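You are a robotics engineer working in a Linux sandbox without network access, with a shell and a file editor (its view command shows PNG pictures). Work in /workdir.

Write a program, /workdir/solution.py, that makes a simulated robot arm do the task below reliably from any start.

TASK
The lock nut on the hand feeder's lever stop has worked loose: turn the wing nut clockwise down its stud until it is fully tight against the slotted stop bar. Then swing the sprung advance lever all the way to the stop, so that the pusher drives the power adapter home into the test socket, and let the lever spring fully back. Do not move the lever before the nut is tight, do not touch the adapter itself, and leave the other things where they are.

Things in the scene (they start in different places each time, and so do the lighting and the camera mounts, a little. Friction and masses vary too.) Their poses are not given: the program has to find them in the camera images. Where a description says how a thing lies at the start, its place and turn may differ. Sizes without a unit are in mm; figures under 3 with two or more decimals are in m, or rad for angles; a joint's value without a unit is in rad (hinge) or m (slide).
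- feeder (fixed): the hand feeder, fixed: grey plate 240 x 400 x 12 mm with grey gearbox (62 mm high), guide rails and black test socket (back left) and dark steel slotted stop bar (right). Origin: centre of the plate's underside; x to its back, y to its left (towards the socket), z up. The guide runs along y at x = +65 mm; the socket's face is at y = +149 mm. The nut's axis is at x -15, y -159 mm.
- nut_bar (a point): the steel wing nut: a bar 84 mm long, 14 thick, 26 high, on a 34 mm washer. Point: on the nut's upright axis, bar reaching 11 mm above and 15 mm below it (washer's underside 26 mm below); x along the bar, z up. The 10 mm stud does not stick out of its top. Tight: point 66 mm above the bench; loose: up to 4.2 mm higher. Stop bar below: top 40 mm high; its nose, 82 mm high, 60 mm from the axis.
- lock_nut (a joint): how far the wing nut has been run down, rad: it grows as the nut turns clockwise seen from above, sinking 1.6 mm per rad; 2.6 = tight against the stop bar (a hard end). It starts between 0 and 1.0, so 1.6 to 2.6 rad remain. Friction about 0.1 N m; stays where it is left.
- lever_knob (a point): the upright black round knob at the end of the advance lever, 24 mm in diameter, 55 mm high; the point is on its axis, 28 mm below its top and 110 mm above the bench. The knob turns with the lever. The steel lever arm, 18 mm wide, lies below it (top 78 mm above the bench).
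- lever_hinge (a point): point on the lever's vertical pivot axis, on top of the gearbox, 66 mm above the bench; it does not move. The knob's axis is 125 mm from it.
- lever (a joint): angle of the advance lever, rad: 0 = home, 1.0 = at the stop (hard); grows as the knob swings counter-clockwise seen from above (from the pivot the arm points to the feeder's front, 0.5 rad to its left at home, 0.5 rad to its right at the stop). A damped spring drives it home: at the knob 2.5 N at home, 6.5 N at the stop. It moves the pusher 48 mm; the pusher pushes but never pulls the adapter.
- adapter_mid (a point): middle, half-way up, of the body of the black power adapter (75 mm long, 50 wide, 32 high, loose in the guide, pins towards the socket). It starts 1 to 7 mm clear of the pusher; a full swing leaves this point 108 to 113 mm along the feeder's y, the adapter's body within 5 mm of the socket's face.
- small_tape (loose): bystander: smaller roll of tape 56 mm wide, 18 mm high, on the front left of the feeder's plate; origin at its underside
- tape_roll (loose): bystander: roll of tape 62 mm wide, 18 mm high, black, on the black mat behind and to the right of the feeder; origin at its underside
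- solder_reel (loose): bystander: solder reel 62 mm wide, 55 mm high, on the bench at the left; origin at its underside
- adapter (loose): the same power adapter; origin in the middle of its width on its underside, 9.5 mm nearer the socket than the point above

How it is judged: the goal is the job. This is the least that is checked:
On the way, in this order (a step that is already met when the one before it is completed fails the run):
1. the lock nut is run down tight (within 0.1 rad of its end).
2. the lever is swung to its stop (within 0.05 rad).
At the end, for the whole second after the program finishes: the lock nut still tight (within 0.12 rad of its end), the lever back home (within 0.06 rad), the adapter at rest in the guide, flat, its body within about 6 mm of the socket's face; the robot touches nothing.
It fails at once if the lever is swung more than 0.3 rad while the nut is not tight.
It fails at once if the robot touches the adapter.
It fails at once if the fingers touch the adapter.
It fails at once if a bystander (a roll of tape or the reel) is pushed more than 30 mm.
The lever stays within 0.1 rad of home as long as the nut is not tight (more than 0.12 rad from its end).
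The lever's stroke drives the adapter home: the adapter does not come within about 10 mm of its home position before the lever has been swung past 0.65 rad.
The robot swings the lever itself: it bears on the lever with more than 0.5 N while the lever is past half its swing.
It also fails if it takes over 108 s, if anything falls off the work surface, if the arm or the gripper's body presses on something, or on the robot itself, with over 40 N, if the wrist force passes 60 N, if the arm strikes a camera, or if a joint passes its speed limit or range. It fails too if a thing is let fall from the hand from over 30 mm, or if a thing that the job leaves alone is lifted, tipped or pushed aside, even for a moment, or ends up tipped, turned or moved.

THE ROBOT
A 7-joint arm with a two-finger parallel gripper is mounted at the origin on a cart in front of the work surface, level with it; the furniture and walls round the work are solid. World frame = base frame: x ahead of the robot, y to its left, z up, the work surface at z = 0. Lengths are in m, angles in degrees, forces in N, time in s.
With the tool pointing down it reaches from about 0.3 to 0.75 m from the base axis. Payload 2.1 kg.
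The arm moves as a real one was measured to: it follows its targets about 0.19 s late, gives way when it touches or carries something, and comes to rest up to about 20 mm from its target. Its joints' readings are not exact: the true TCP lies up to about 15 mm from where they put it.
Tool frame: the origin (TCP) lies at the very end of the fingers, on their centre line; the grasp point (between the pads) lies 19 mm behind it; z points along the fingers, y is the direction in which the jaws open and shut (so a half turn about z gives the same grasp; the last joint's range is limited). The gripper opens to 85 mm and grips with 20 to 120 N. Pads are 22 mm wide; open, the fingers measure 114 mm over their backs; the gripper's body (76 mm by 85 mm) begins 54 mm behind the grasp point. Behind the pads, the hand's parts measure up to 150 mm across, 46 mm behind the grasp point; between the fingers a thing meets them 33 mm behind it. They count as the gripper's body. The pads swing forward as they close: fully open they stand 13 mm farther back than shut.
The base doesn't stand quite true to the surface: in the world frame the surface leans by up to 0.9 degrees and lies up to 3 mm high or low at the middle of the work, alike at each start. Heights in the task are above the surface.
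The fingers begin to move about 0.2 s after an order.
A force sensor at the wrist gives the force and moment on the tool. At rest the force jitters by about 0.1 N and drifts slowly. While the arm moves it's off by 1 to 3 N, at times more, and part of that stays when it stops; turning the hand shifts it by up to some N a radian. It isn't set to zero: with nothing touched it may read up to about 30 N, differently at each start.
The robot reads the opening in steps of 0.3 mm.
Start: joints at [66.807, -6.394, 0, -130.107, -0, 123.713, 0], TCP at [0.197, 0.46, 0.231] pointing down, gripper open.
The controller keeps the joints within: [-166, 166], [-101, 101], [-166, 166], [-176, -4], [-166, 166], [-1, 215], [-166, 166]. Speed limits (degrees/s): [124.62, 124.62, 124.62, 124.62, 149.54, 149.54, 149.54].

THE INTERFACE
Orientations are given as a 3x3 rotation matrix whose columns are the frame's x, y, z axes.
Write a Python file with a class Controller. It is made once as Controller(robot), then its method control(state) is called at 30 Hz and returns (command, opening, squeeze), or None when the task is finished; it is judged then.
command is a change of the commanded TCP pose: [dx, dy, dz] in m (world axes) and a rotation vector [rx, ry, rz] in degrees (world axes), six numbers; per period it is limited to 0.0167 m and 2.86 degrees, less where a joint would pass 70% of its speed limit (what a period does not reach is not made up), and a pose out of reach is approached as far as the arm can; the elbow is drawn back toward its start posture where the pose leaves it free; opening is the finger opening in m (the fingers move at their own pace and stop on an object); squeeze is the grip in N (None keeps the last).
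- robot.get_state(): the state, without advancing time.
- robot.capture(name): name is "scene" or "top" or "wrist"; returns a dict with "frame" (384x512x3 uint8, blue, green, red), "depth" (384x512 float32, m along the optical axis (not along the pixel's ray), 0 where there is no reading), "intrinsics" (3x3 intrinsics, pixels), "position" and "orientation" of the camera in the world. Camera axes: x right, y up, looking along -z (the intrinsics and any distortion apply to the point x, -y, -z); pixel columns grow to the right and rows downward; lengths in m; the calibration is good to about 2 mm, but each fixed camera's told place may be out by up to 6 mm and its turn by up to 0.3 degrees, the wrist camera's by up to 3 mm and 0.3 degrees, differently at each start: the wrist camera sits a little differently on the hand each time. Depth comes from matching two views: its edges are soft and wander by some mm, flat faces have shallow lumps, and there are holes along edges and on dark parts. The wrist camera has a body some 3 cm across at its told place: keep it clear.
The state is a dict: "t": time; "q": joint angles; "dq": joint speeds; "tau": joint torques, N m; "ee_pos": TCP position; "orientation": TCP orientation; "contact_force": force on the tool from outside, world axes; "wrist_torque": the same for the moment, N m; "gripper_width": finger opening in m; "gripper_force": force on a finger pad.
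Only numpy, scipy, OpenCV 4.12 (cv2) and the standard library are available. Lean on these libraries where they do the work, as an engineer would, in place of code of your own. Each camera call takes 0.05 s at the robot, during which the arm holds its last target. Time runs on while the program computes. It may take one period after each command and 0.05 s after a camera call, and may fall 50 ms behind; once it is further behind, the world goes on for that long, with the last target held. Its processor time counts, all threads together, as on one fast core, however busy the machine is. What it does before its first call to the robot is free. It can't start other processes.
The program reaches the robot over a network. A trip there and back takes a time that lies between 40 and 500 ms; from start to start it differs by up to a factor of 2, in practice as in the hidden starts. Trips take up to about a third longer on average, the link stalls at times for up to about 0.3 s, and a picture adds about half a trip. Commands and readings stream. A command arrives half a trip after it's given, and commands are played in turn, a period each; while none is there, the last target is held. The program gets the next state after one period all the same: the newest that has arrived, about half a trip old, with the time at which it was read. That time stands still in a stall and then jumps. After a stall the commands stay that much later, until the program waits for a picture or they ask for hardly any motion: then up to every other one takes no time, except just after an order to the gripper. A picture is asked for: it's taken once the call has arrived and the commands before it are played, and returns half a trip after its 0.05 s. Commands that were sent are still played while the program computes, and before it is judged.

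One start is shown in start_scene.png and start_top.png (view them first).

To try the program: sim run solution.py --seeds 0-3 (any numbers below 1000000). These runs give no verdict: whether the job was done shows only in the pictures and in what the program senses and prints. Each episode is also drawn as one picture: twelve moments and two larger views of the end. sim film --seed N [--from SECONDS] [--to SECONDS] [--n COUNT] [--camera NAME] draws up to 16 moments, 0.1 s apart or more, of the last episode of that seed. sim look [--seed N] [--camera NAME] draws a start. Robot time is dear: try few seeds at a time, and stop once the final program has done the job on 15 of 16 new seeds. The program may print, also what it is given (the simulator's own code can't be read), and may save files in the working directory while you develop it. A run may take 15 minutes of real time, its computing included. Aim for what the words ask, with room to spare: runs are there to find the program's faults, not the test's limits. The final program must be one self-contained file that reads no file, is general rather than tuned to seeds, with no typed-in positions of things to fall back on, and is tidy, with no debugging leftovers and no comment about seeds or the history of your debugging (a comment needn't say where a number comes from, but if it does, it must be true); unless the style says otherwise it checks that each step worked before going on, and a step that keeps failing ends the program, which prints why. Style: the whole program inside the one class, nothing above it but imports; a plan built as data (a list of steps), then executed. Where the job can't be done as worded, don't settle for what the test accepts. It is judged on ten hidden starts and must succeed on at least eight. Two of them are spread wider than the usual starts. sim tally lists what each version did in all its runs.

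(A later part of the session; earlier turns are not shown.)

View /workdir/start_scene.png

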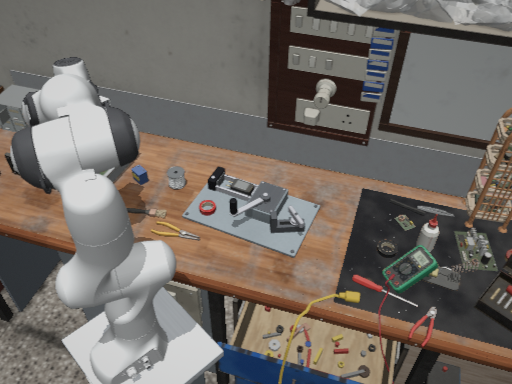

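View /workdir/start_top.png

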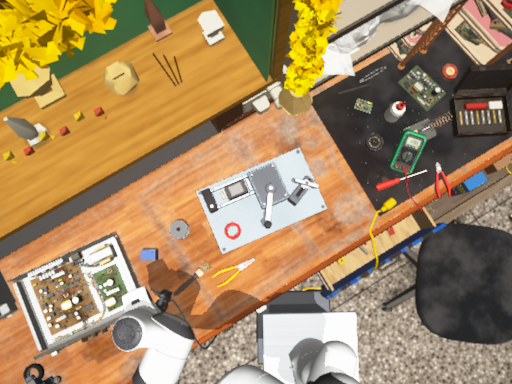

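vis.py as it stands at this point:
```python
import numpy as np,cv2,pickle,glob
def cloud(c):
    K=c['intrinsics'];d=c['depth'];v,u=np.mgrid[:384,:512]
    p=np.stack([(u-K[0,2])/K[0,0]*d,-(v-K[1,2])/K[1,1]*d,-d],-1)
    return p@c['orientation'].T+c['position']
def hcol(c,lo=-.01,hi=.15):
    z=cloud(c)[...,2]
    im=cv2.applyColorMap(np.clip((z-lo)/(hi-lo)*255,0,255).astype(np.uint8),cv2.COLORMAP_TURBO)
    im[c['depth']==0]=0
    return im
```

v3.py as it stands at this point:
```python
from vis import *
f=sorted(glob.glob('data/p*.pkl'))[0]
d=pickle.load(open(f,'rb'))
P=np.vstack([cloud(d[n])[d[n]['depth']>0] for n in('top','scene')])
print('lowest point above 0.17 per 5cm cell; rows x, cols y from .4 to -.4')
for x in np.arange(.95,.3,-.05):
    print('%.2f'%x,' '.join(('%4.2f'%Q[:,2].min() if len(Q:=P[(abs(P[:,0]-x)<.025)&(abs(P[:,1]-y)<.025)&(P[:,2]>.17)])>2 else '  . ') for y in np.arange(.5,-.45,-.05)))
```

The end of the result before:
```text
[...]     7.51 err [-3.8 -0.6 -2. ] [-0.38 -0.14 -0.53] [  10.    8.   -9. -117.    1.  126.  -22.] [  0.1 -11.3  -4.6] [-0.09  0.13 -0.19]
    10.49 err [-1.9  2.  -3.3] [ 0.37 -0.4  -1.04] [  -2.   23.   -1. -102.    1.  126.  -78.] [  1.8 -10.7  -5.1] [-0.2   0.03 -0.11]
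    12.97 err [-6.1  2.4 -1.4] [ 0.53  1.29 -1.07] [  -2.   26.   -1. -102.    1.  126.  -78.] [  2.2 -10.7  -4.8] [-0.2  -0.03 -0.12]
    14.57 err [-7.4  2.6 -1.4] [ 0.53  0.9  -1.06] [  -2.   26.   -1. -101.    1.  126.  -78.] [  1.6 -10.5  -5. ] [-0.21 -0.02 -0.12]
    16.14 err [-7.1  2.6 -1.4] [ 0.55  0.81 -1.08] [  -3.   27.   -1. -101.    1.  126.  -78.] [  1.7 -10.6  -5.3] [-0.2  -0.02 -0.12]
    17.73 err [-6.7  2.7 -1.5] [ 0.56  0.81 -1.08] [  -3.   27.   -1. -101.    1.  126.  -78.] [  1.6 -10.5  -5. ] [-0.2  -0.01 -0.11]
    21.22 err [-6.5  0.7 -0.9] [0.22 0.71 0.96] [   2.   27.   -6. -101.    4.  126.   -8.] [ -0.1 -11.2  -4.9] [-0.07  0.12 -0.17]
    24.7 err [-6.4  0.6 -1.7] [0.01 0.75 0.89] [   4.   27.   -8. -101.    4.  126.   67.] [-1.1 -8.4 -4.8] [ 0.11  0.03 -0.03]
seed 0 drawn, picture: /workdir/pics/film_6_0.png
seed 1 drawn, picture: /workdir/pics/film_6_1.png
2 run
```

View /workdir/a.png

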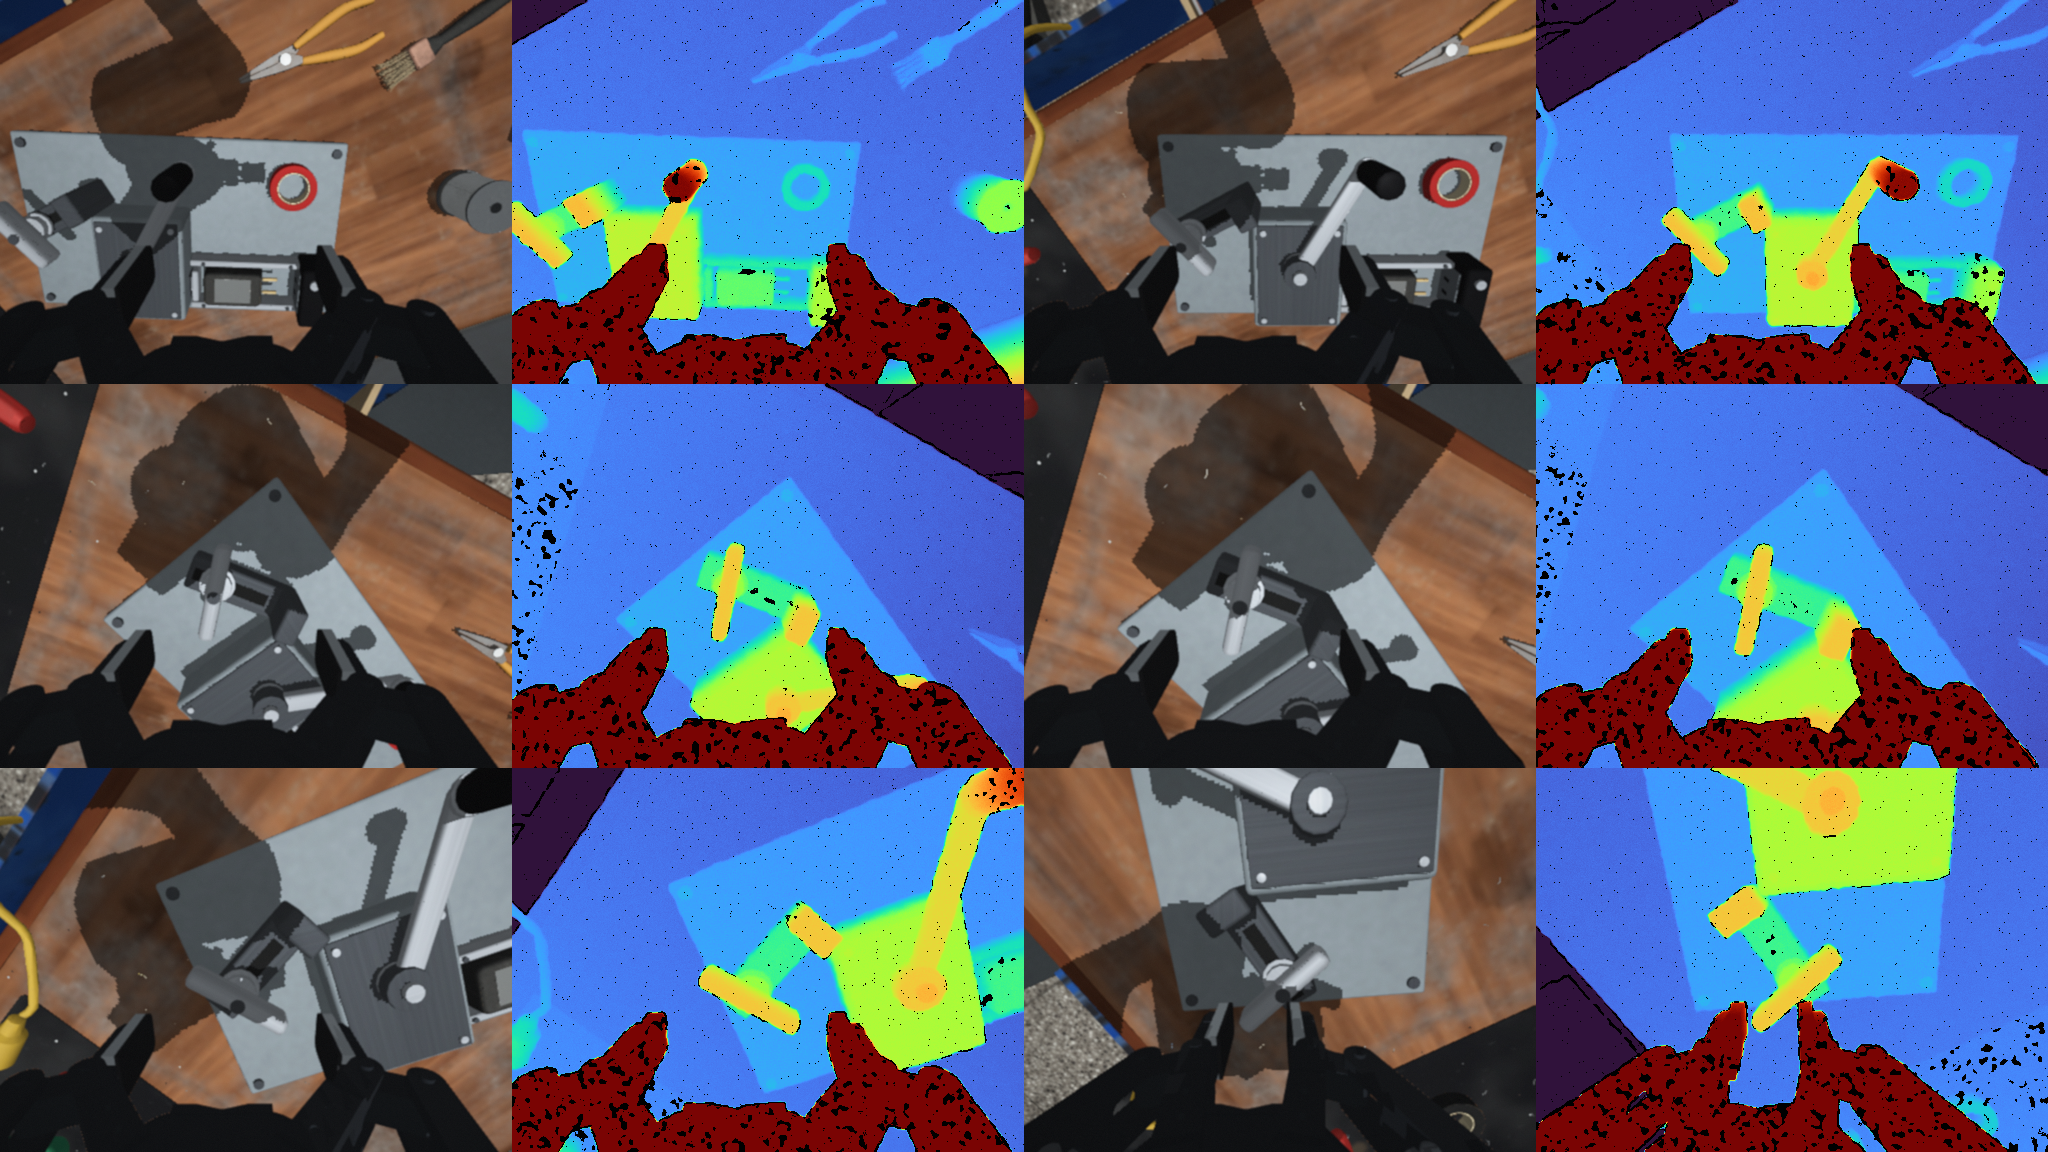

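```bash
cd /workdir; cat > v5.py <<'E'
from vis import *
import sys
from scipy import ndimage
for fi in (0,1):
  log,caps,b=pickle.load(open(sorted(glob.glob('data/w*.pkl'))[fi],'rb'))
  _,x,y,a=b;Rz=np.array([[np.cos(a),-np.sin(a),0],[np.sin(a),np.cos(a),0],[0,0,1]])
  ims=[]
  for k,c in enumerate(caps):
    W=cloud(c);ok=(c['depth']>0)&(W[...,2]<c['st']['ee_pos'][2]-.01)
    P=(W[ok]-[x,y,0])@Rz;col=c['frame'][ok]
    tcp=(c['st']['ee_pos']-[x,y,0])@Rz
    pl=P[(abs(P[:,0])<.11)&(abs(P[:,1])<.19)&(abs(P[:,2]-.014)<.015)]
    for it in range(4):
        A=np.c_[pl[:,:2],np.ones(len(pl))];w=np.linalg.lstsq(A,pl[:,2],rcond=None)[0];pl=pl[abs(A@w-pl[:,2])<[.006,.003,.002,.002][it]]
    h=P[:,2]-P[:,:2]@w[:2]-w[2]+.012
    n=P[(np.hypot(P[:,0]+.015,P[:,1]+.159)<.05)&(h>.07)&(h<.09)];hn=h[(np.hypot(P[:,0]+.015,P[:,1]+.159)<.05)&(h>.07)&(h<.09)]
    r=cv2.minAreaRect((n[:,:2]*1e3).astype(np.float32))
    print(k,'tcp',np.round(tcp*1e3,1),'plane',np.round(np.degrees(w[:2]),2),round(w[2]*1e3,1),'nut',np.round(np.r_[r[0],r[1],r[2]],1),np.round(np.percentile(hn,[50,90])*1e3,1))
    if k in(0,1,6,7):
        o=np.argsort(h);i=((.15-P[o,0])*2000).astype(int);j=((.23-P[o,1])*2000).astype(int);g=(i>=0)&(i<600)&(j>=0)&(j<920)
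        H=np.full((600,920),-1.,np.float32);H[i[g],j[g]]=h[o][g]
        H=cv2.dilate(H,np.ones((3,3)))
        im=cv2.applyColorMap(np.clip((H+.01)/.16*255,0,255).astype(np.uint8),cv2.COLORMAP_TURBO);im[::100]=255;im[:,60::100]=255;ims.append(im)
  cv2.imwrite('ab'[fi]+'.png',np.vstack([np.hstack(ims[:2]),np.hstack(ims[2:])]))
  c=caps[0];st=c['st'];print(st['orientation'].T@(c['position']-st['ee_pos']),np.round(st['orientation'].T@c['orientation'],4))
  for k in (0,3,7,8):
    c=caps[k];st=c['st']
    T=((cloud(c)-st['ee_pos'])@st['orientation'])[c['depth']>0]
    for sg in(-1,1):
        F=T[(T[:,2]<.005)&(T[:,2]>-.03)&(abs(T[:,0])<.03)&(T[:,1]*sg>0)&(abs(T[:,1])<.07)]
        print(k,sg,st['gripper_width'],len(F),np.round(np.percentile(F,[2,50,98],axis=0).T*1e3,1).tolist())
E
python3 v5.py
```

View /workdir/a.png

```text
0 tcp [-66.   75.7 209.7] plane [ 0.72 -0.36] 25.9 nut [  -3.8 -144.4   71.2   74.2   10. ] [77.8 80.4]
1 tcp [-57.6 -79.9 198. ] plane [ 0.64 -0.79] 23.8 nut [ -15.5 -156.7   82.7   83.3   66.1] [78.8 80.8]
2 tcp [ -23.  -158.8  159.2] plane [ 0.77 -0.82] 22.3 nut [ -19.  -143.7   84.1   70.4   37.1] [79.6 80.9]
3 tcp [ -17.8 -159.7  130.5] plane [ 0.76 -0.82] 22.1 nut [ -19.8 -143.6   84.4   69.8   39.4] [79.6 80.9]
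4 tcp [ -17.2 -158.5  130.5] plane [ 0.75 -0.82] 22.0 nut [ -19.7 -143.5   84.2   69.8   38.8] [79.7 80.9]
5 tcp [ -16.9 -158.6  129.3] plane [ 0.78 -0.82] 22.0 nut [ -19.5 -143.5   84.2   69.9   37.6] [79.7 80.9]
6 tcp [ -16.4 -158.7  129.7] plane [ 0.77 -0.82] 22.0 nut [ -19.5 -143.5   84.7   69.7   37.8] [79.7 80.9]
7 tcp [ -15.2 -160.3  130.1] plane [ 0.43 -1.02] 21.3 nut [ -18.8 -145.6   81.6   74.3   40.2] [79.4 80.9]
8 tcp [ -15.2 -159.9  129.3] plane [ 0.13 -0.75] 22.0 nut [ -16.8 -159.6   91.4   82.4   67.7] [79.6 81.2]
[-0.07730526 -0.01104441 -0.14389166] [[ 0.000e+00 -9.530e-01 -3.031e-01]
 [-1.000e+00  2.000e-04 -6.000e-04]
 [ 6.000e-04  3.031e-01 -9.530e-01]]
0 -1 0.08497199999999999 488 [[-9.9, -4.6, 20.6], [-62.1, -45.0, -43.4], [-29.7, -24.5, -2.1]]
0 1 0.08497199999999999 571 [[-10.0, -3.6, 18.6], [40.5, 41.5, 61.6], [-29.8, -24.5, -4.1]]
3 -1 0.08497199999999999 509 [[-9.9, -3.3, 23.8], [-62.3, -45.0, -43.2], [-29.6, -24.3, 0.3]]
3 1 0.08497199999999999 595 [[-9.8, -2.4, 20.6], [40.7, 41.6, 61.8], [-29.7, -23.4, -2.4]]
7 -1 0.08497199999999999 503 [[-10.1, -4.1, 22.0], [-65.0, -44.9, -43.3], [-29.8, -24.7, -3.8]]
7 1 0.08497199999999999 558 [[-9.8, -0.6, 20.5], [40.6, 41.6, 63.2], [-29.7, -24.2, -4.2]]
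8 -1 0.030076 540 [[-9.9, -6.7, 15.6], [-31.1, -21.6, -16.2], [-29.6, -19.7, 0.2]]
8 1 0.030076 829 [[-9.7, -5.4, 22.3], [13.3, 16.2, 52.8], [-29.6, -19.8, 0.1]]
0 tcp [-65.7  79.4 208.8] plane [ 0.66 -0.55] 24.2 nut [  -5.8 -146.    54.8   86.5   30.1] [79.1 82.2]
1 tcp [-63.5 -78.6 197.9] plane [ 0.38 -0.91] 21.6 nut [ -23.3 -158.4   79.9   86.7   46.7] [79.8 82.3]
2 tcp [ -15.8 -156.3  156.7] plane [ 0.32 -0.96] 19.8 nut [ -23.1 -155.    86.    81.9   47.8] [80.4 82.1]
3 tcp [ -19.6 -154.3  128.6] plane [ 0.32 -0.96] 19.6 nut [ -23.6 -155.5   84.8   81.8   48.7] [80.4 82.2]
4 tcp [ -16.1 -158.3  130. ] plane [ 0.34 -0.97] 19.6 nut [ -23.4 -155.3   85.2   82.    48.2] [80.4 82.1]
5 tcp [ -14.7 -159.1  129.9] plane [ 0.32 -0.96] 19.6 nut [ -22.6 -154.8   87.2   81.7   48.1] [80.5 82.1]
6 tcp [ -14.7 -159.1  129.9] plane [ 0.33 -0.97] 19.6 nut [ -23.  -154.8   86.9   81.7   47.9] [80.5 82.1]
7 tcp [ -15.  -160.5  130.3] plane [ 0.17 -1.12] 19.1 nut [ -24.3 -157.9   82.1   84.3   49. ] [80.4 82.3]
8 tcp [ -15.1 -161.1  129.6] plane [-0.04 -1.04] 19.3 nut [ -10.6 -157.8   74.6   98.3    5.2] [80.5 82.3]
[-0.07730453 -0.01104323 -0.14388079] [[ 1.000e-04 -9.529e-01 -3.033e-01]
 [-1.000e+00  3.000e-04 -1.200e-03]
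 [ 1.300e-03  3.033e-01 -9.529e-01]]
0 -1 0.08497199999999999 500 [[-10.1, -5.1, 21.3], [-61.4, -42.4, -40.6], [-29.8, -23.9, -0.4]]
0 1 0.08497199999999999 630 [[-9.7, -3.5, 21.0], [43.6, 44.6, 62.7], [-29.8, -23.8, -4.3]]
3 -1 0.08497199999999999 516 [[-10.2, -4.9, 19.8], [-59.0, -42.5, -40.6], [-29.7, -24.2, -0.7]]
3 1 0.08497199999999999 677 [[-9.8, -2.4, 17.3], [43.7, 44.6, 62.3], [-29.8, -24.0, -5.1]]
7 -1 0.08497199999999999 476 [[-10.1, -3.3, 20.4], [-65.6, -41.9, -40.3], [-29.7, -23.5, -4.6]]
7 1 0.08497199999999999 617 [[-9.6, -2.3, 17.5], [44.0, 44.8, 60.2], [-29.7, -23.5, -5.3]]
8 -1 0.030076 620 [[-10.1, -6.4, 14.5], [-40.9, -19.3, -13.4], [-29.6, -19.7, -0.8]]
8 1 0.030076 827 [[-9.9, -5.3, 21.6], [16.6, 19.1, 53.9], [-29.7, -19.8, 0.5]]
```

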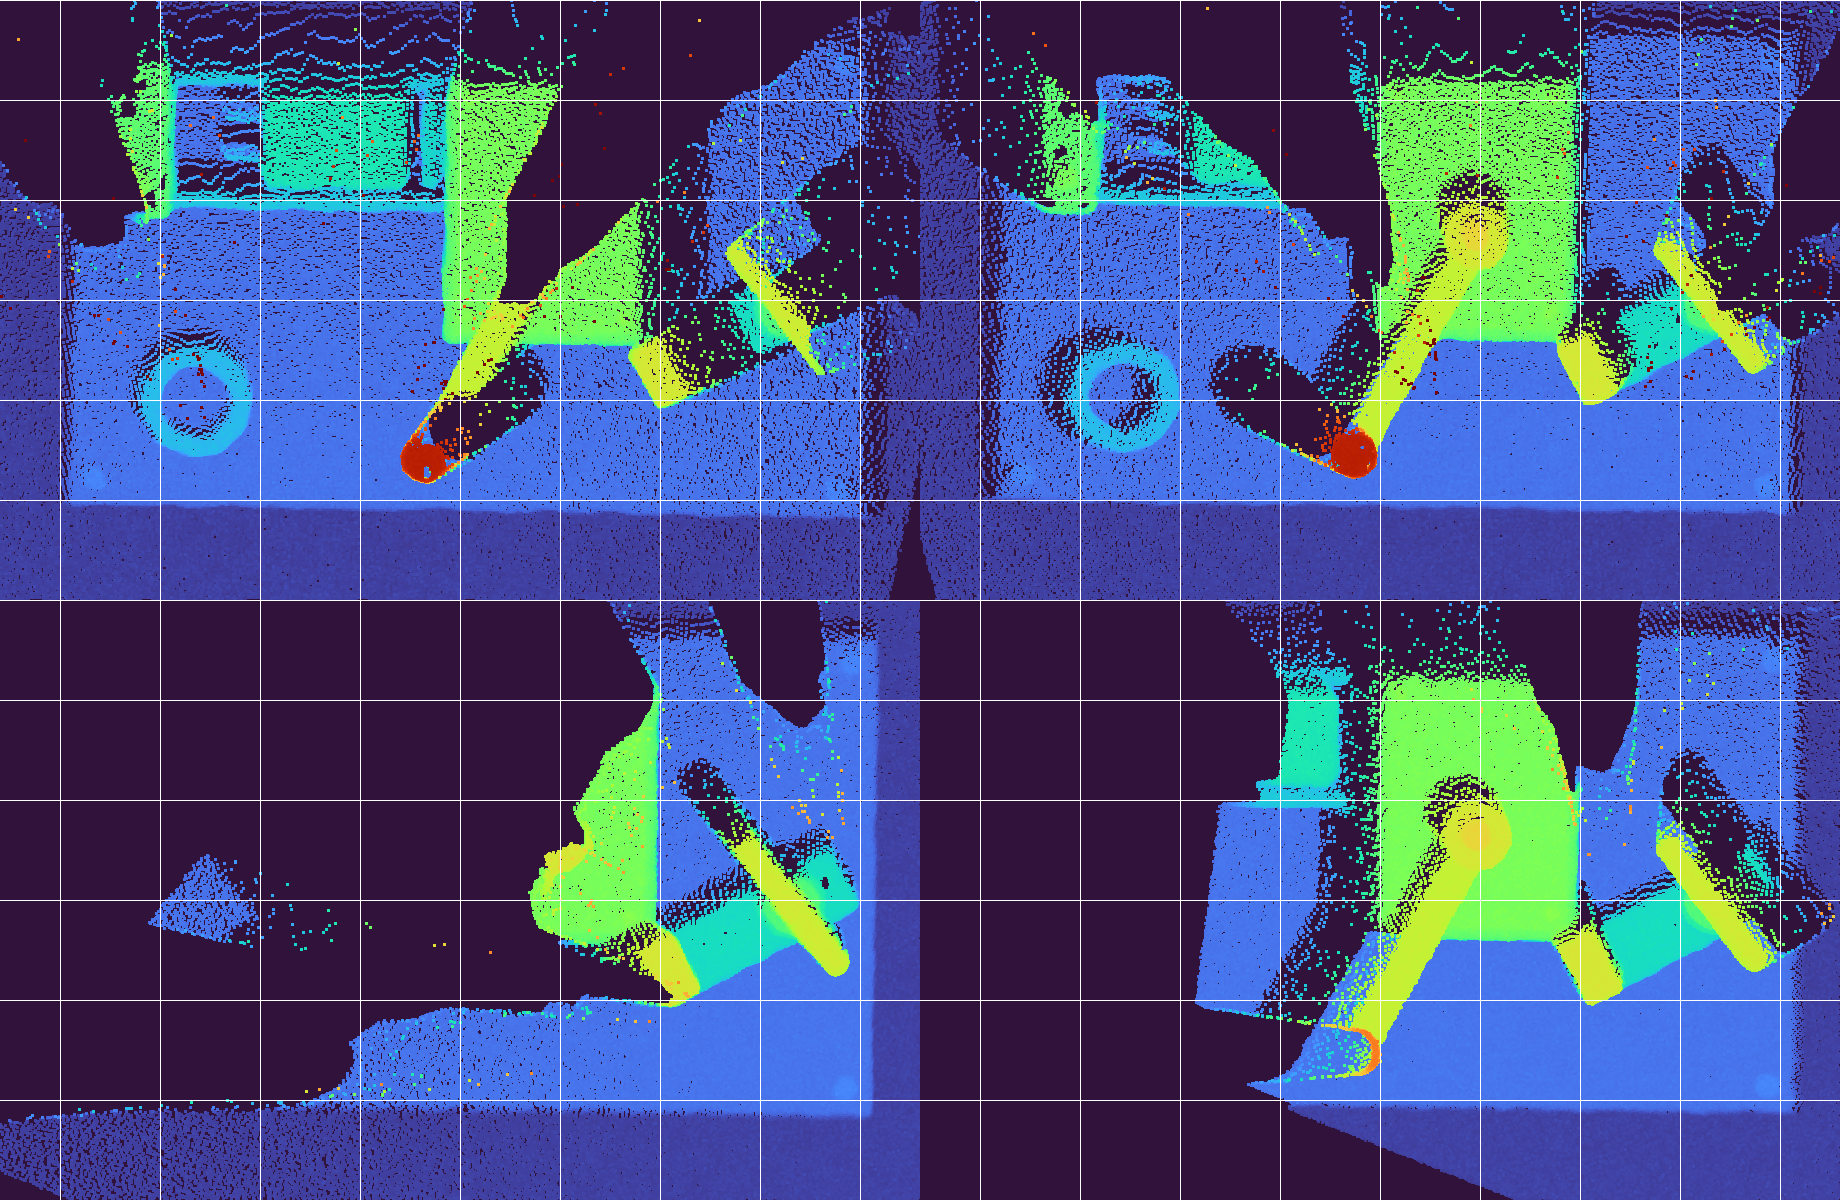

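```bash
cd /workdir; cat > solution.py <<'E'
from collections import Counter, deque

import cv2
import numpy as np
from scipy import ndimage
from scipy.spatial.transform import Rotation


class Controller:
    """Tightens the feeder's wing nut, then works its lever through one stroke.

    The job is the list of steps in self.plan. Each step is a generator that
    yields one arm command per period and raises RuntimeError if its check fails.

    Places are given in the feeder's frame (m, rad). That frame is found with a
    fixed camera and anchored again with the wrist camera just before each grip,
    which cancels most of the error in the arm's own readings.
    """

    PERIOD = 1 / 30
    TRIES = 3
    TIME_LIMIT = 102.0

    # The feeder's shape, in its own frame.
    PLATE_TOP = 0.012
    BOXES = [  # x from, x to, y from, y to, top
        (-0.120, 0.120, -0.200, 0.200, PLATE_TOP),
        (-0.035, 0.095, -0.095, 0.005, 0.063),  # gearbox
        (0.028, 0.102, 0.149, 0.180, 0.060),  # socket
        (0.040, 0.090, 0.028, 0.103, 0.044),  # adapter
        (-0.062, -0.036, -0.112, -0.088, 0.082),  # stop bar's nose
    ]
    NUT = np.array([-0.015, -0.159])
    NUT_LENGTH, NUT_THICKNESS, NUT_TIGHT_TOP = 0.084, 0.014, 0.077
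    NUT_PITCH, NUT_TRAVEL, NUT_LEAST_TURN = 0.0016, 2.6, 1.6
    HINGE = np.array([0.020, -0.045])
    LEVER_LENGTH, LEVER_TOP, LEVER_HOME, LEVER_STROKE = 0.125, 0.078, np.pi - 0.5, 1.0
    KNOB_DIAMETER, KNOB_TOP = 0.024, 0.138
    GUIDE_X, SOCKET_Y, ADAPTER_LENGTH, ADAPTER_TOP = 0.065, 0.149, 0.075, 0.044

    # How the hand works.
    TRAVEL_HEIGHT = 0.185
    WIDE, NUT_OPENING, KNOB_OPENING = 0.085, 0.044, 0.054
    NUT_SQUEEZE, KNOB_SQUEEZE = 80.0, 40.0
    TIGHT_TORQUE = 0.7
    STOP_FORCE = 15.0
    BUMP_FORCE = 14.0
    WRIST_RANGE = np.radians(160)

    def __init__(self, robot):
        self.robot = robot
        # Name, action, and the step to resume from if the action fails.
        self.plan = [
            ("find the feeder", self.find_feeder, "find the feeder"),
            ("survey the feeder", self.survey_feeder, "find the feeder"),
            ("aim at the nut", self.aim_at_nut, "survey the feeder"),
            ("grip the nut", self.grip_nut, "aim at the nut"),
            ("run the nut down", self.run_nut_down, "aim at the nut"),
            ("let go of the nut", self.let_go_of_nut, "aim at the nut"),
            ("aim at the knob", self.aim_at_knob, "aim at the knob"),
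            ("grip the knob", self.grip_knob, "aim at the knob"),
            ("swing the lever", self.swing_lever, "aim at the knob"),
            ("let the lever spring back", self.ease_lever_back, "aim at the knob"),
            ("inspect the result", self.inspect_result, "aim at the knob"),
        ]
        self.template = self.height_template()
        self.cameras = deque(["top", "scene"])
        self.state = None
        self.recent = deque(maxlen=8)
        self.opening, self.squeeze = self.WIDE, self.KNOB_SQUEEZE
        self.sent_position = self.sent_rotation = None  # the arm's target, world
        self.trim_position = np.zeros(3)  # added to goals to make up the arm's give
        self.trim_rotation = Rotation.identity()
        self.goal = None  # the TCP's last goal: feeder-frame point and yaw
        self.origin = self.axes = None  # the feeder's frame in the world
        self.bar_yaw = self.nut_top = None
        self.nut_turned = 0.0
        self.commands = self.execute()

    def control(self, state):
        self.state = state
        if not self.recent or state["t"] > self.recent[-1]["t"]:
            self.recent.append(state)
        command = next(self.commands, None)
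        return None if command is None else (command, self.opening, self.squeeze)

    def execute(self):
        self.sent_position = np.array(self.state["ee_pos"])
        self.sent_rotation = Rotation.from_matrix(self.state["orientation"])
        names = [name for name, _, _ in self.plan]
        failures = Counter()
        index = 0
        while index < len(self.plan):
            name, action, resume = self.plan[index]
            try:
                yield from action()
                index += 1
            except RuntimeError as error:
                failures[name] += 1
                print(f"{self.state['t']:.1f} s: could not {name}: {error}")
                yield from self.withdraw()
                if failures[name] >= self.TRIES:
                    print(f"Stopped: '{name}' failed {self.TRIES} times ({error}).")
                    return
                index = names.index(resume)
            if index < len(self.plan) and self.state["t"] > self.TIME_LIMIT:
                print(f"Stopped: out of time before '{names[index]}'.")
                yield from self.withdraw()
                return
        print("Done: nut tight, adapter home, lever back.")

    @staticmethod
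    def require(condition, complaint):
        if not condition:
            raise RuntimeError(complaint)

    # ------------------------------------------------------------------ steps

    def find_feeder(self):
        """Match the feeder's relief against a fixed camera's height map."""
        points = self.world_points(self.robot.capture(self.cameras[0]))
        self.cameras.rotate()
        score, place, yaw = self.match_template(points)
        self.require(score > 0.7, f"nothing is shaped like it (best match {score:.2f})")
        self.origin, self.axes = np.append(place, 0.0), Rotation.from_euler("z", yaw)
        yield from self.hold(0.1)

    def survey_feeder(self):
        """Fix the feeder's frame from the nut and the knob, seen from close by."""
        self.opening = self.WIDE
        yield from self.travel([0.0, -0.075, self.TRAVEL_HEIGHT + 0.015], 0.0)
        points = yield from self.look()
        nut, bar_yaw, _ = self.see_nut(points)
        knob = self.see_knob(points)
        seen, known = knob - nut, self.knob_at(0.0) - self.NUT
        misfit = np.linalg.norm(seen) - np.linalg.norm(known)
        self.require(abs(misfit) < 0.008, f"nut to knob is out by {misfit * 1e3:.0f} mm")
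        turn = self.heading(seen) - self.heading(known)
        anchor = self.to_world(np.append(nut, 0.0))
        self.axes = self.axes * Rotation.from_euler("z", turn)
        self.origin = anchor - self.axes.apply(np.append(self.NUT, 0.0))
        self.bar_yaw = bar_yaw - turn

    def aim_at_nut(self):
        """Hover over the nut, jaws across its bar, with wrist travel to spare."""
        self.opening = self.WIDE
        wrist, yaw = np.radians(self.state["q"][6]), self.hand_yaw()
        centred = yaw + wrist + self.NUT_TRAVEL / 2
        yield from self.travel([*self.NUT, 0.125], self.nearest_half_turn(self.bar_yaw, centred))
        nut, bar_yaw, self.nut_top = self.see_nut((yield from self.look()))
        self.shift_frame(nut - self.NUT)
        self.bar_yaw = self.nearest_half_turn(bar_yaw, self.goal[1])

    def grip_nut(self):
        yield from self.grip(self.NUT, self.nut_top, 0.019, self.bar_yaw,
                             self.NUT_OPENING, self.NUT_THICKNESS, self.NUT_SQUEEZE)

    def run_nut_down(self):
        """Turn clockwise, sinking with the thread, until the nut holds the hand."""
        (x, y, z), first_goal = self.goal
        first_yaw = self.hand_yaw()
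        force, torque = self.load()
        asked = turned = 0.0
        try:
            while True:
                turned = first_yaw - self.hand_yaw()
                now_force, now_torque = self.load()
                resistance, push = (now_torque - torque)[2], now_force - force
                if resistance > self.TIGHT_TORQUE and self.yaw_rate() < 0.06:
                    break
                self.require(np.linalg.norm(push) < 30, "the nut pulls the hand aside")
                self.require(turned < self.NUT_TRAVEL + 0.3, "it turns without coming tight")
                self.require(np.radians(self.state["q"][6]) < self.WRIST_RANGE,
                             "the wrist is at the end of its travel")
                self.require(self.state["t"] < self.TIME_LIMIT, "out of time")
                if asked - turned < 0.2 and resistance < self.TIGHT_TORQUE:
                    asked += 0.25 * self.PERIOD
                self.give_way(push)
                yield self.command([x, y, z - self.NUT_PITCH * turned], first_goal - asked)
        finally:
            self.nut_turned += turned
            self.bar_yaw -= turned
        self.require(self.nut_turned > self.NUT_LEAST_TURN - 0.2,
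                     f"it jammed after {self.nut_turned:.2f} rad")

    def let_go_of_nut(self):
        """Release, then see that the bar came round with the hand and sits low."""
        self.opening = self.NUT_OPENING
        yield from self.hold(0.9)
        self.opening = self.WIDE if False else self.NUT_OPENING
        yield from self.glide([*self.NUT, 0.125], self.goal[1], speed=0.08)
        self.opening = self.WIDE
        _, bar_yaw, top = self.see_nut((yield from self.look()))
        bar_yaw = self.nearest_half_turn(bar_yaw, self.bar_yaw)
        behind, self.bar_yaw = bar_yaw - self.bar_yaw, bar_yaw
        self.require(behind < 0.09, f"the bar is {behind:.2f} rad short of where it was turned")
        proud = top - self.NUT_TIGHT_TOP
        self.require(proud < 0.0016, f"the nut still stands {proud * 1e3:.1f} mm high")

    def aim_at_knob(self):
        """Hover over the knob with the jaws opening along its path."""
        self.opening = self.WIDE
        yield from self.travel([*self.knob_at(0.0), self.TRAVEL_HEIGHT], self.lever_yaw(0.0))
        self.shift_frame(self.see_knob((yield from self.look())) - self.knob_at(0.0))

    def grip_knob(self):
        yield from self.grip(self.knob_at(0.0), self.KNOB_TOP, 0.032, self.lever_yaw(0.0),
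                             self.KNOB_OPENING, self.KNOB_DIAMETER, self.KNOB_SQUEEZE)

    def swing_lever(self):
        """Carry the knob round its arc until the stop pushes back."""
        height = self.goal[0][2]
        first_angle = self.lever_angle()
        force, _ = self.load()
        asked = 0.0
        while True:
            swung = self.lever_angle() - first_angle
            along = Rotation.from_euler("z", self.LEVER_HOME + swung).apply([0, 1, 0])
            push = self.load()[0] - force
            resistance = -push @ along
            if resistance > self.STOP_FORCE and self.speed() < 0.003:
                break
            self.require(np.linalg.norm(push) < 35, "the lever pulls the hand aside")
            self.require(swung < self.LEVER_STROKE + 0.12 and asked < self.LEVER_STROKE + 0.4,
                         "the stop was not felt")
            self.require(self.state["t"] < self.TIME_LIMIT, "out of time")
            if resistance < self.STOP_FORCE:
                asked += (0.25 if swung < 0.8 * self.LEVER_STROKE else 0.08) * self.PERIOD
            self.give_way(push + resistance * along)
            yield self.command([*self.knob_at(asked), height], self.lever_yaw(min(asked, 1.0)))
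        self.lever_asked = asked
        self.require(swung > self.LEVER_STROKE - 0.05, f"it jammed at {swung:.2f} rad")
        yield from self.hold(0.3)

    def ease_lever_back(self):
        """Loosen the grip and give ground, so that the spring takes the lever home."""
        yield from self.withdraw()
        self.require(self.state["gripper_width"] > self.KNOB_DIAMETER + 0.01,
                     "the fingers did not open")

    def inspect_result(self):
        """See that the lever is home and the adapter is up against the socket."""
        self.opening = self.WIDE
        yield from self.travel([0.0, 0.085, self.TRAVEL_HEIGHT], 0.0)
        points = yield from self.look()
        angle = self.heading(self.see_knob(points) - self.HINGE) % (2 * np.pi) - self.LEVER_HOME
        self.require(abs(angle) < 0.06, f"the lever rests at {angle:.2f} rad")
        gap = self.see_adapter_gap(points)
        self.require(gap < 0.008, f"the adapter is {gap * 1e3:.0f} mm from the socket")

    # ----------------------------------------------------------------- motion

    def command(self, point, yaw):
        """The command that sets the arm's target to a goal, hand square to the plate."""
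        self.goal = np.array(point, float), yaw
        return self.send(self.to_world(point) + self.trim_position,
                         self.trim_rotation * self.hand_rotation(yaw))

    def send(self, position, rotation):
        change = np.concatenate([position - self.sent_position,
                                 (rotation * self.sent_rotation.inv()).as_rotvec(degrees=True)])
        self.sent_position, self.sent_rotation = position, rotation
        return change

    def hold(self, seconds):
        for _ in range(round(seconds / self.PERIOD)):
            yield np.zeros(6)

    def settle(self):
        yield from self.hold(0.55)
        deadline = self.state["t"] + 1.0
        while (self.speed() > 0.002 or self.yaw_rate() > 0.02) and self.state["t"] < deadline:
            yield np.zeros(6)

    def ramp(self, seconds):
        share = np.linspace(0, 1, int(max(seconds, 0.25) / self.PERIOD) + 1)[1:]
        return share * share * (3 - 2 * share)

    def glide(self, point, yaw, speed=0.16, guarded=False):
        """Move straight to a goal; yaw is not wrapped, so the wrist turns as asked."""
        point = np.array(point, float)
        start = self.to_feeder(self.sent_position - self.trim_position)
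        rotation = self.trim_rotation.inv() * self.sent_rotation
        start_yaw = self.yaw_of(rotation)
        lean = (rotation * self.hand_rotation(start_yaw).inv()).as_rotvec()
        force, _ = self.load()
        seconds = max(np.linalg.norm(point - start) / speed, abs(yaw - start_yaw) / 0.8)
        for share in self.ramp(seconds):
            self.goal = start + share * (point - start), start_yaw + share * (yaw - start_yaw)
            yield self.send(self.to_world(self.goal[0]) + self.trim_position,
                            self.trim_rotation * Rotation.from_rotvec((1 - share) * lean)
                            * self.hand_rotation(self.goal[1]))
            if guarded:
                self.require(np.linalg.norm(self.load()[0] - force) < self.BUMP_FORCE,
                             "the hand met something")

    def travel(self, point, yaw):
        """Go to a goal by way of the height that clears the whole feeder."""
        self.trim_position, self.trim_rotation = np.zeros(3), Rotation.identity()
        here = self.to_feeder(self.sent_position)
        if np.linalg.norm(here[:2] - point[:2]) > 0.03:
            if here[2] < self.TRAVEL_HEIGHT - 0.015:
                yield from self.glide([*here[:2], self.TRAVEL_HEIGHT], self.yaw_of(self.sent_rotation))
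            yield from self.glide([*point[:2], max(point[2], self.TRAVEL_HEIGHT)], yaw)
        yield from self.glide(point, yaw)

    def place(self, point, yaw, tolerance, speed=0.16):
        """Glide to a goal and trim the target until the arm really rests there."""
        for _ in range(5):
            yield from self.glide(point, yaw, speed, guarded=True)
            yield from self.settle()
            miss = self.to_world(point) - self.state["ee_pos"]
            twist = self.hand_rotation(yaw) * Rotation.from_matrix(self.state["orientation"]).inv()
            if np.linalg.norm(miss) < tolerance:
                return
            self.trim_position = self.trim_position + miss
            self.trim_rotation = Rotation.from_rotvec(0.7 * twist.as_rotvec()) * self.trim_rotation
        self.require(np.linalg.norm(miss) < 0.005,
                     f"the hand stays {np.linalg.norm(miss) * 1e3:.0f} mm off its goal")

    def grip(self, centre, top, depth, yaw, opening, thickness, squeeze):
        """Lower the half-open jaws round a thing, close them and check its thickness."""
        self.opening = opening
        yield from self.place([*centre, top + 0.025], yaw, 0.004)
        yield from self.place([*centre, top - depth], yaw, 0.002, speed=0.04)
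        self.opening, self.squeeze = 0.0, squeeze
        yield from self.hold(1.3)
        width = self.state["gripper_width"]
        self.require(abs(width - thickness) < 0.004, f"the jaws closed to {width * 1e3:.0f} mm")

    def give_way(self, push):
        """Let the target drift with a force that is clearly above the sensor's error."""
        size = np.linalg.norm(push)
        if size > 4.0:
            drift = self.axes.apply(push) * (1 - 4.0 / size) * 0.0006 * self.PERIOD
            self.trim_position = self.trim_position + drift

    def withdraw(self):
        """Let go of whatever is held and rise; a swung lever is first eased home."""
        if self.goal is None:
            return
        point, yaw = self.goal
        from_hinge = point[:2] - self.HINGE
        on_arc = abs(np.linalg.norm(from_hinge) - self.LEVER_LENGTH) < 0.001
        if self.opening == 0.0:
            self.opening = self.KNOB_OPENING if on_arc else self.NUT_OPENING
            if on_arc:
                swung = self.heading(from_hinge) % (2 * np.pi) - self.LEVER_HOME
                for share in self.ramp(abs(swung) / 0.35):
                    angle = swung * (1 - share)
                    yield self.command([*self.knob_at(angle), point[2]], self.lever_yaw(min(angle, 1.0)))
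            yield from self.hold(0.9)
            point, yaw = self.goal
        yield from self.glide([*point[:2], max(point[2], self.TRAVEL_HEIGHT)], yaw, speed=0.08)

    # ---------------------------------------------------- frames and readings

    def to_world(self, point):
        return self.origin + self.axes.apply(point)

    def to_feeder(self, points):
        return self.axes.apply(points - self.origin, inverse=True)

    def shift_frame(self, offset):
        self.origin = self.to_world(np.append(offset, 0.0))

    def hand_rotation(self, yaw):
        return self.axes * Rotation.from_euler("ZX", [yaw, np.pi])

    def yaw_of(self, rotation):
        """Heading of a tool frame's x axis, unwrapped about the last goal."""
        yaw = self.heading((self.axes.inv() * rotation).apply([1, 0, 0]))
        near = 0.0 if self.goal is None else self.goal[1]
        return near + (yaw - near + np.pi) % (2 * np.pi) - np.pi

    def hand_yaw(self):
        return self.yaw_of(Rotation.from_matrix(self.state["orientation"]))

    @staticmethod
    def heading(vector):
        return np.arctan2(vector[1], vector[0])

    @staticmethod
    def nearest_half_turn(angle, near):
        return near + (angle - near + np.pi / 2) % np.pi - np.pi / 2

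    def knob_at(self, angle):
        direction = self.LEVER_HOME + angle
        return self.HINGE + self.LEVER_LENGTH * np.array([np.cos(direction), np.sin(direction)])

    def lever_yaw(self, angle):
        return self.LEVER_HOME + angle - np.pi

    def lever_angle(self):
        """The lever's angle if the knob is at the TCP."""
        from_hinge = self.to_feeder(self.state["ee_pos"])[:2] - self.HINGE
        return self.heading(from_hinge) % (2 * np.pi) - self.LEVER_HOME

    def load(self):
        """Force and moment on the tool, lightly smoothed, in the feeder's axes."""
        latest = list(self.recent)[-3:]
        return [self.axes.apply(np.mean([state[key] for state in latest], axis=0), inverse=True)
                for key in ("contact_force", "wrist_torque")]

    def speed(self):
        old, new = self.recent[0], self.recent[-1]
        return np.linalg.norm(new["ee_pos"] - old["ee_pos"]) / (new["t"] - old["t"])

    def yaw_rate(self):
        old, new = self.recent[0], self.recent[-1]
        turn = Rotation.from_matrix(new["orientation"] @ old["orientation"].T)
        return turn.magnitude() / (new["t"] - old["t"])

    # ----------------------------------------------------------------- vision

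    @staticmethod
    def world_points(picture):
        rows, columns = np.nonzero(picture["depth"])
        depth = picture["depth"][rows, columns]
        (fx, _, cx), (_, fy, cy), _ = picture["intrinsics"]
        rays = np.column_stack([(columns - cx) / fx, (cy - rows) / fy, -np.ones(len(rows))])
        return (rays * depth[:, None]) @ picture["orientation"].T + picture["position"]

    def height_template(self, cell=0.005):
        """The feeder's relief seen from above: rows along x, columns along y."""
        x, y = np.mgrid[-26:27, -42:43] * cell
        heights = np.zeros(x.shape, np.float32)
        for x_from, x_to, y_from, y_to, top in self.BOXES:
            heights[(x > x_from) & (x < x_to) & (y > y_from) & (y < y_to)] = top
        discs = [(centre, 0.009, self.LEVER_TOP)
                 for centre in np.linspace(self.HINGE, self.knob_at(0.0), 30)]
        discs += [(self.NUT, 0.02, 0.07), (self.knob_at(0.0), self.KNOB_DIAMETER / 2, 0.1)]
        for (cx, cy), radius, top in discs:
            heights[np.hypot(x - cx, y - cy) < radius] = top
        return heights

    def match_template(self, points, cell=0.005):
        """Best score, place and yaw of the template anywhere within the arm's reach."""
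        half = 200
        cells = np.round(points[:, :2] / cell).astype(int) + half
        keep = ((cells >= 0) & (cells < 2 * half)).all(axis=1) & (points[:, 2] < 0.2)
        heights = np.full((2 * half, 2 * half), -np.inf, np.float32)
        np.maximum.at(heights, tuple(cells[keep].T), points[keep, 2])
        nearest = ndimage.distance_transform_edt(np.isinf(heights), return_distances=False,
                                                 return_indices=True)
        heights = np.clip(heights[tuple(nearest)], -0.01, 0.1)
        middle = np.array(self.template.shape) // 2
        rows, columns = np.indices(np.subtract(heights.shape, 2 * middle))
        reach = np.hypot(rows + middle[0] - half, columns + middle[1] - half) * cell
        in_reach = ((reach > 0.3) & (reach < 0.8)).astype(np.uint8)
        matches = []
        for degrees in range(-180, 180, 3):
            turn = cv2.getRotationMatrix2D((half, half), -degrees, 1.0)
            turned = cv2.warpAffine(heights, turn, heights.shape, borderMode=cv2.BORDER_REPLICATE)
            scores = cv2.matchTemplate(turned, self.template, cv2.TM_CCOEFF_NORMED)
            _, score, _, corner = cv2.minMaxLoc(scores, in_reach)
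            column, row = cv2.invertAffineTransform(turn) @ [*(corner + middle[::-1]), 1]
            matches.append((score, (np.array([row, column]) - half) * cell, np.radians(degrees)))
        return max(matches, key=lambda match: match[0])

    def look(self):
        """Take a wrist picture, level the frame on the plate, return feeder-frame points."""
        yield from self.settle()
        world = self.world_points(self.robot.capture("wrist"))
        points = self.to_feeder(world)
        plate = points[(np.abs(points - [0, 0, self.PLATE_TOP]) < [0.105, 0.185, 0.03]).all(axis=1)]
        self.require(len(plate) > 3000, "the plate is not in view")
        plate = plate[::4]
        terms = np.column_stack([plate[:, :2], np.ones(len(plate))])
        plane = np.array([0.0, 0.0, np.median(plate[:, 2])])
        for band in (0.005, 0.003, 0.0015):
            flat = np.abs(terms @ plane - plate[:, 2]) < band
            plane = np.linalg.lstsq(terms[flat], plate[flat, 2], rcond=None)[0]
        self.require(flat.mean() > 0.4, "the plate is not where it was expected")
        self.origin = self.to_world([0, 0, plane[2] - self.PLATE_TOP])
        self.axes = self.axes * Rotation.from_rotvec([plane[1], -plane[0], 0])
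        return self.to_feeder(world)

    def see_top(self, points, name, near, heights, size, slack):
        """Find a top face of about the given length and width within a band of heights.

        Returns its centre, the heading of its length and its height.
        """
        cell, half = 0.0005, 180
        band = points[(points[:, 2] > heights[0]) & (points[:, 2] < heights[1])
                      & (np.abs(points[:, :2] - near) < (half - 1) * cell).all(axis=1)]
        cells = np.round((band[:, :2] - near) / cell).astype(int) + half
        mask = np.zeros((2 * half, 2 * half), np.uint8)
        mask[cells[:, 1], cells[:, 0]] = 1
        for operation, width in ((cv2.MORPH_CLOSE, 7), (cv2.MORPH_OPEN, 9)):
            mask = cv2.morphologyEx(mask, operation,
                                    cv2.getStructuringElement(cv2.MORPH_ELLIPSE, (width, width)))
        count, labels = cv2.connectedComponents(mask)
        found = []
        for label in range(1, count):
            blob = (labels == label).astype(np.uint8)
            centre, sides, _ = cv2.minAreaRect(cv2.findNonZero(blob))
            offset = (np.array(centre) - half) * cell
            misfit = np.abs(np.sort(sides)[::-1] * cell - size).max()
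            if misfit < slack and np.linalg.norm(offset) < 0.035:
                moments = cv2.moments(blob)
                yaw = 0.5 * np.arctan2(2 * moments["mu11"], moments["mu20"] - moments["mu02"])
                top = np.percentile(band[blob[cells[:, 1], cells[:, 0]] > 0, 2], 75)
                found.append((near + offset, yaw, top))
        self.require(found, f"the {name} is not to be seen")
        return min(found, key=lambda face: np.linalg.norm(face[0] - near))

    def see_nut(self, points):
        return self.see_top(points, "nut", self.NUT, (0.071, 0.088),
                            (self.NUT_LENGTH, self.NUT_THICKNESS), 0.008)

    def see_knob(self, points):
        return self.see_top(points, "knob", self.knob_at(0.0),
                            (self.KNOB_TOP - 0.007, self.KNOB_TOP + 0.007),
                            (self.KNOB_DIAMETER, self.KNOB_DIAMETER), 0.007)[0]

    def see_adapter_gap(self, points):
        """Distance from the adapter's body to the socket's face."""
        x, y, z = points.T
        in_guide = (np.abs(x - self.GUIDE_X) < 0.018) & (y > 0.015) & (y < self.SOCKET_Y - 0.01)
        top = y[in_guide & (np.abs(z - self.ADAPTER_TOP) < 0.004)]
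        self.require(len(top) > 200, "the adapter is not to be seen")
        return self.SOCKET_Y - self.ADAPTER_LENGTH - np.percentile(top, 2)
E
cat > off.py <<'E'
from vis import *
import time
from solution import Controller as C
from scipy.spatial.transform import Rotation
class R:
    def capture(s,n): return s.c
for f in sorted(glob.glob('data/p*.pkl')):
    d=pickle.load(open(f,'rb'));c=C(None)
    for n in('top','scene'):
        t=time.process_time();print(n,c.match_template(c.world_points(d[n])),time.process_time()-t)
for f in sorted(glob.glob('data/w*.pkl')):
    log,caps,b=pickle.load(open(f,'rb'));r=R();c=C(r);c.settle=lambda:iter(())
    c.origin=np.array([b[1],b[2],0]);c.axes=Rotation.from_euler('z',b[3]);c.shift_frame([.014,-.004])
    for k,cap in enumerate(caps):
        r.c=cap
        try: next(c.look())
        except StopIteration as e: P=e.value
        out=[k]
        for fn in (lambda:c.see_nut(P),lambda:[c.see_knob(P)],lambda:c.see_top(P,'hub',c.HINGE,(.0805,.095),(.032,.032),.008),lambda:[c.see_adapter_gap(P)]):
            try: out.append(np.round(np.hstack(fn())*1e3,1).tolist())
            except RuntimeError as e: out.append('-')
        print(*out)
E
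python3 off.py
```

```text
top (0.8538926243782043, array([0.60760445, 0.12274703]), np.float64(0.4188790204786391)) 1.0784371560000001
scene (0.7780005931854248, array([0.61186717, 0.10974317]), np.float64(0.47123889803846897)) 0.9514872909999998
top (0.8652464151382446, array([0.52903321, 0.12786269]), np.float64(0.05235987755982989)) 1.10252713
scene (0.7890373468399048, array([0.52456342, 0.11761471]), np.float64(0.05235987755982989)) 0.9386194229999996
top (0.8612317442893982, array([0.51159394, 0.15778671]), np.float64(0.2617993877991494)) 0.9100007230000005
scene (0.7848191857337952, array([0.5151156 , 0.16211389]), np.float64(0.3141592653589793)) 0.829743433
top (0.8538221120834351, array([0.57500096, 0.12579307]), np.float64(0.10471975511965978)) 1.0054893270000003
scene (0.786239504814148, array([0.56950571, 0.13024304]), np.float64(0.10471975511965978)) 1.023208103
0 - [-93.0, 21.1] - [41.8]
1 [-14.5, -163.0, 667.2, 80.2] [-89.8, 15.5] [19.0, -45.0, 391.8, 84.8] [8.8]
2 [-16.1, -163.8, 666.3, 80.4] - [15.8, -46.5, -1005.3, 84.2] -
3 [-16.3, -162.8, 661.3, 80.4] - - -
4 [-16.0, -162.8, 663.3, 80.4] - - -
5 [-15.7, -162.5, 663.4, 80.4] - - -
6 [-15.7, -162.7, 663.0, 80.4] - - -
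7 [-14.0, -163.9, 662.9, 80.2] - [18.1, -46.1, 340.4, 84.4] [48.7]
8 [-15.2, -166.0, 669.6, 80.3] - [17.3, -47.7, 314.6, 83.4] -
0 - - - [57.5]
1 - [-90.9, 1.4] [18.0, -59.0, -552.9, 84.0] [11.9]
2 [-13.7, -176.3, 828.9, 80.9] - [19.4, -57.7, -1149.3, 85.2] -
3 [-13.6, -176.0, 823.5, 80.9] - - -
4 [-13.3, -175.7, 833.3, 80.9] - - -
5 [-13.7, -176.0, 829.7, 80.9] - - -
6 [-14.1, -176.2, 828.8, 80.9] - - -
7 [-14.4, -177.6, 829.9, 80.7] - [16.7, -59.0, 611.6, 84.3] [58.2]
8 [-17.7, -176.4, 827.9, 80.8] - [14.8, -57.7, 261.1, 83.5] -
```

```bash
cd /workdir; python3 - <<'E'
s=open('solution.py').read()
def rep(a,b):
    global s
    assert s.count(a)==1,a
    s=s.replace(a,b)
rep("(-0.035, 0.095, -0.095, 0.005, 0.063)","(-0.036, 0.094, -0.090, 0.010, 0.063)")
rep("(-0.062, -0.036, -0.112, -0.088, 0.082)","(-0.062, -0.036, -0.110, -0.086, 0.082)")
rep("HINGE = np.array([0.020, -0.045])","HINGE = np.array([0.016, -0.040])\n    HUB_DIAMETER, HUB_TOP = 0.032, 0.084")
rep("        self.opening = self.WIDE if False else self.NUT_OPENING\n","")
rep("        self.lever_asked = asked\n","")
rep("""[0.0, 0.085, self.TRAVEL_HEIGHT], 0.0)
        points = yield from self.look()
""","""[0.02, 0.04, self.TRAVEL_HEIGHT + 0.01], 0.0)
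        points = yield from self.look()
        points[:, :2] -= self.see_hub(points) - self.HINGE
""")
rep("    def see_adapter_gap","""    def see_hub(self, points):
        return self.see_top(points, "lever's hub", self.HINGE,
                            (self.HUB_TOP - 0.0035, self.HUB_TOP + 0.01),
                            (self.HUB_DIAMETER, self.HUB_DIAMETER), 0.008)[0]

    def see_adapter_gap""")
rep("(y > 0.015)","(y > 0.02)")
open('solution.py','w').write(s)
E
cat > wrap.txt <<'E'

import pickle,time
_Base=Controller
class _R:
    def __init__(s,r): s.r=r;s.caps=[]
    def capture(s,n):
        c=s.r.capture(n);s.caps.append(c);return c
class Controller(_Base):
    def __init__(s,r):
        super().__init__(_R(r));s.log=[];s.step=''
        def w(n,a):
            def g():
                s.step=n;yield from a()
                st=s.state
                print('%5.1f %-26s'%(st['t'],n),'' if s.goal is None else 'miss %s trim %s q7 %.0f w %.1f'%(np.round((s.to_feeder(st['ee_pos'])-s.goal[0])*1e3,1),np.round(s.trim_position*1e3,1),st['q'][6],st['gripper_width']*1e3),
                  'turned %.2f bar %.3f'%(s.nut_turned,s.bar_yaw) if 'nut' in n else 'ang %.3f'%s.lever_angle() if 'lever' in n or 'knob' in n else '')
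            return g
        s.plan=[(n,w(n,a),b) for n,a,b in s.plan]
    def match_template(s,*a):
        r=super().match_template(*a);print('   match',np.round(np.hstack(r),3));return r
    def see_top(s,P,name,near,*a):
        r=super().see_top(P,name,near,*a);print('      see',name,np.round((r[0]-near)*1e3,1),'yaw %.3f top %.1f'%(r[1],r[2]*1e3));return r
    def see_adapter_gap(s,P):
        r=super().see_adapter_gap(P);print('      gap %.1f'%(r*1e3));return r
    def control(s,st):
        r=super().control(st)
        if s.goal is not None:
            s.log.append(dict(step=s.step,t=st['t'],p=s.to_feeder(st['ee_pos']),goal=s.goal,yaw=s.hand_yaw(),F=s.axes.inv().apply(st['contact_force']),M=s.axes.inv().apply(st['wrist_torque']),w=st['gripper_width'],ang=s.lever_angle(),trim=s.trim_position.copy(),q=st['q']))
        if r is None: pickle.dump((s.log,s.robot.caps),open('/workdir/data/r%d.pkl'%int(time.time()*100),'wb'))
        return r
E
cat > dev.sh <<'E'
cat solution.py wrap.txt > dev.py; sim run dev.py --seeds $1
E
cat > lg.py <<'E'
import pickle,glob,sys,numpy as np
np.set_printoptions(suppress=True,linewidth=200)
log,_=pickle.load(open(sorted(glob.glob('data/r*.pkl'))[int(sys.argv[1])],'rb'))
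for name in sys.argv[3:]:
    L=[l for l in log if name in l['step']];print(name)
    for l in L[::int(sys.argv[2])]:
        print('%.2f'%l['t'],'e',np.round((l['p']-l['goal'][0])*1e3,1),'yaw %.3f lag %.3f'%(l['yaw'],l['yaw']-l['goal'][1]),'F',np.round(l['F']-L[0]['F'],1),'M',np.round(l['M']-L[0]['M'],2),'w %.1f ang %.3f'%(l['w']*1e3,l['ang']),np.round(l['trim']*1e3,1))
E
sh dev.sh 0
```

```text
seed 0: ran (49.48 s, 0.52 s of it while the program computed)
  peaks (forces smoothed over 0.04 s; joint_speed as a share of its limit): {'wrist_N': 16.63, 'joint_speed': 0.57}
  printed:
       match [0.865 0.529 0.128 0.052]
      0.5 find the feeder             
          see nut [  8.2 -11. ] yaw 0.658 top 80.3
          see knob [ 13.9 -10.8] yaw -1.411 top 136.6
      4.6 survey the feeder          miss [-13.8   6.2 -13.2] trim [0. 0. 0.] q7 2 w 85.0 
          see nut [-0.7 -0.8] yaw 0.691 top 80.4
      6.8 aim at the nut             miss [-2.8 -0.4 -4.1] trim [0. 0. 0.] q7 -44 w 85.0 turned 0.00 bar 0.691
     11.7 grip the nut               miss [0.9 0.7 0.9] trim [ 2.   0.4 -0. ] q7 -45 w 12.0 turned 0.00 bar 0.691
     21.6 run the nut down           miss [-0.3 -1.4  1.1] trim [ 4.9 -1.7 -4.3] q7 85 w 12.0 turned 2.26 bar -1.573
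          see nut [ 0.4 -0.9] yaw -1.497 top 76.9
     24.0 let go of the nut          miss [ 7.8 -1.2 -9.2] trim [ 4.9 -1.7 -4.3] q7 88 w 79.1 turned 2.26 bar -1.497
          see knob [-2.   0.6] yaw 0.626 top 136.4
     26.9 aim at the knob            miss [ 6.9  0.  -5.2] trim [0. 0. 0.] q7 46 w 85.0 ang -0.028
     32.6 grip the knob              miss [-0.3 -1.2  0.7] trim [ 1.7 -0.8 -1.5] q7 46 w 22.8 ang 0.009
     40.5 swing the lever            miss [-13.   22.   -0.4] trim [ 5.4  0.8 -4.5] q7 -28 w 22.8 ang 1.023
     45.9 let the lever spring back  miss [ 10.3   1.4 -43.7] trim [ 5.4  0.8 -4.5] q7 44 w 54.0 ang -0.053
          see lever's hub [1.4 3.7] yaw -0.883 top 85.9
          see knob [ 1.  -1.5] yaw -0.854 top 136.6
          gap 0.4
     47.6 inspect the result         miss [ 1.6  2.9 -3.4] trim [0. 0. 0.] q7 16 w 85.0 
    Done: nut tight, adapter home, lever back.
seed 0 drawn, picture: /workdir/pics/film_7_0.png
1 run
```

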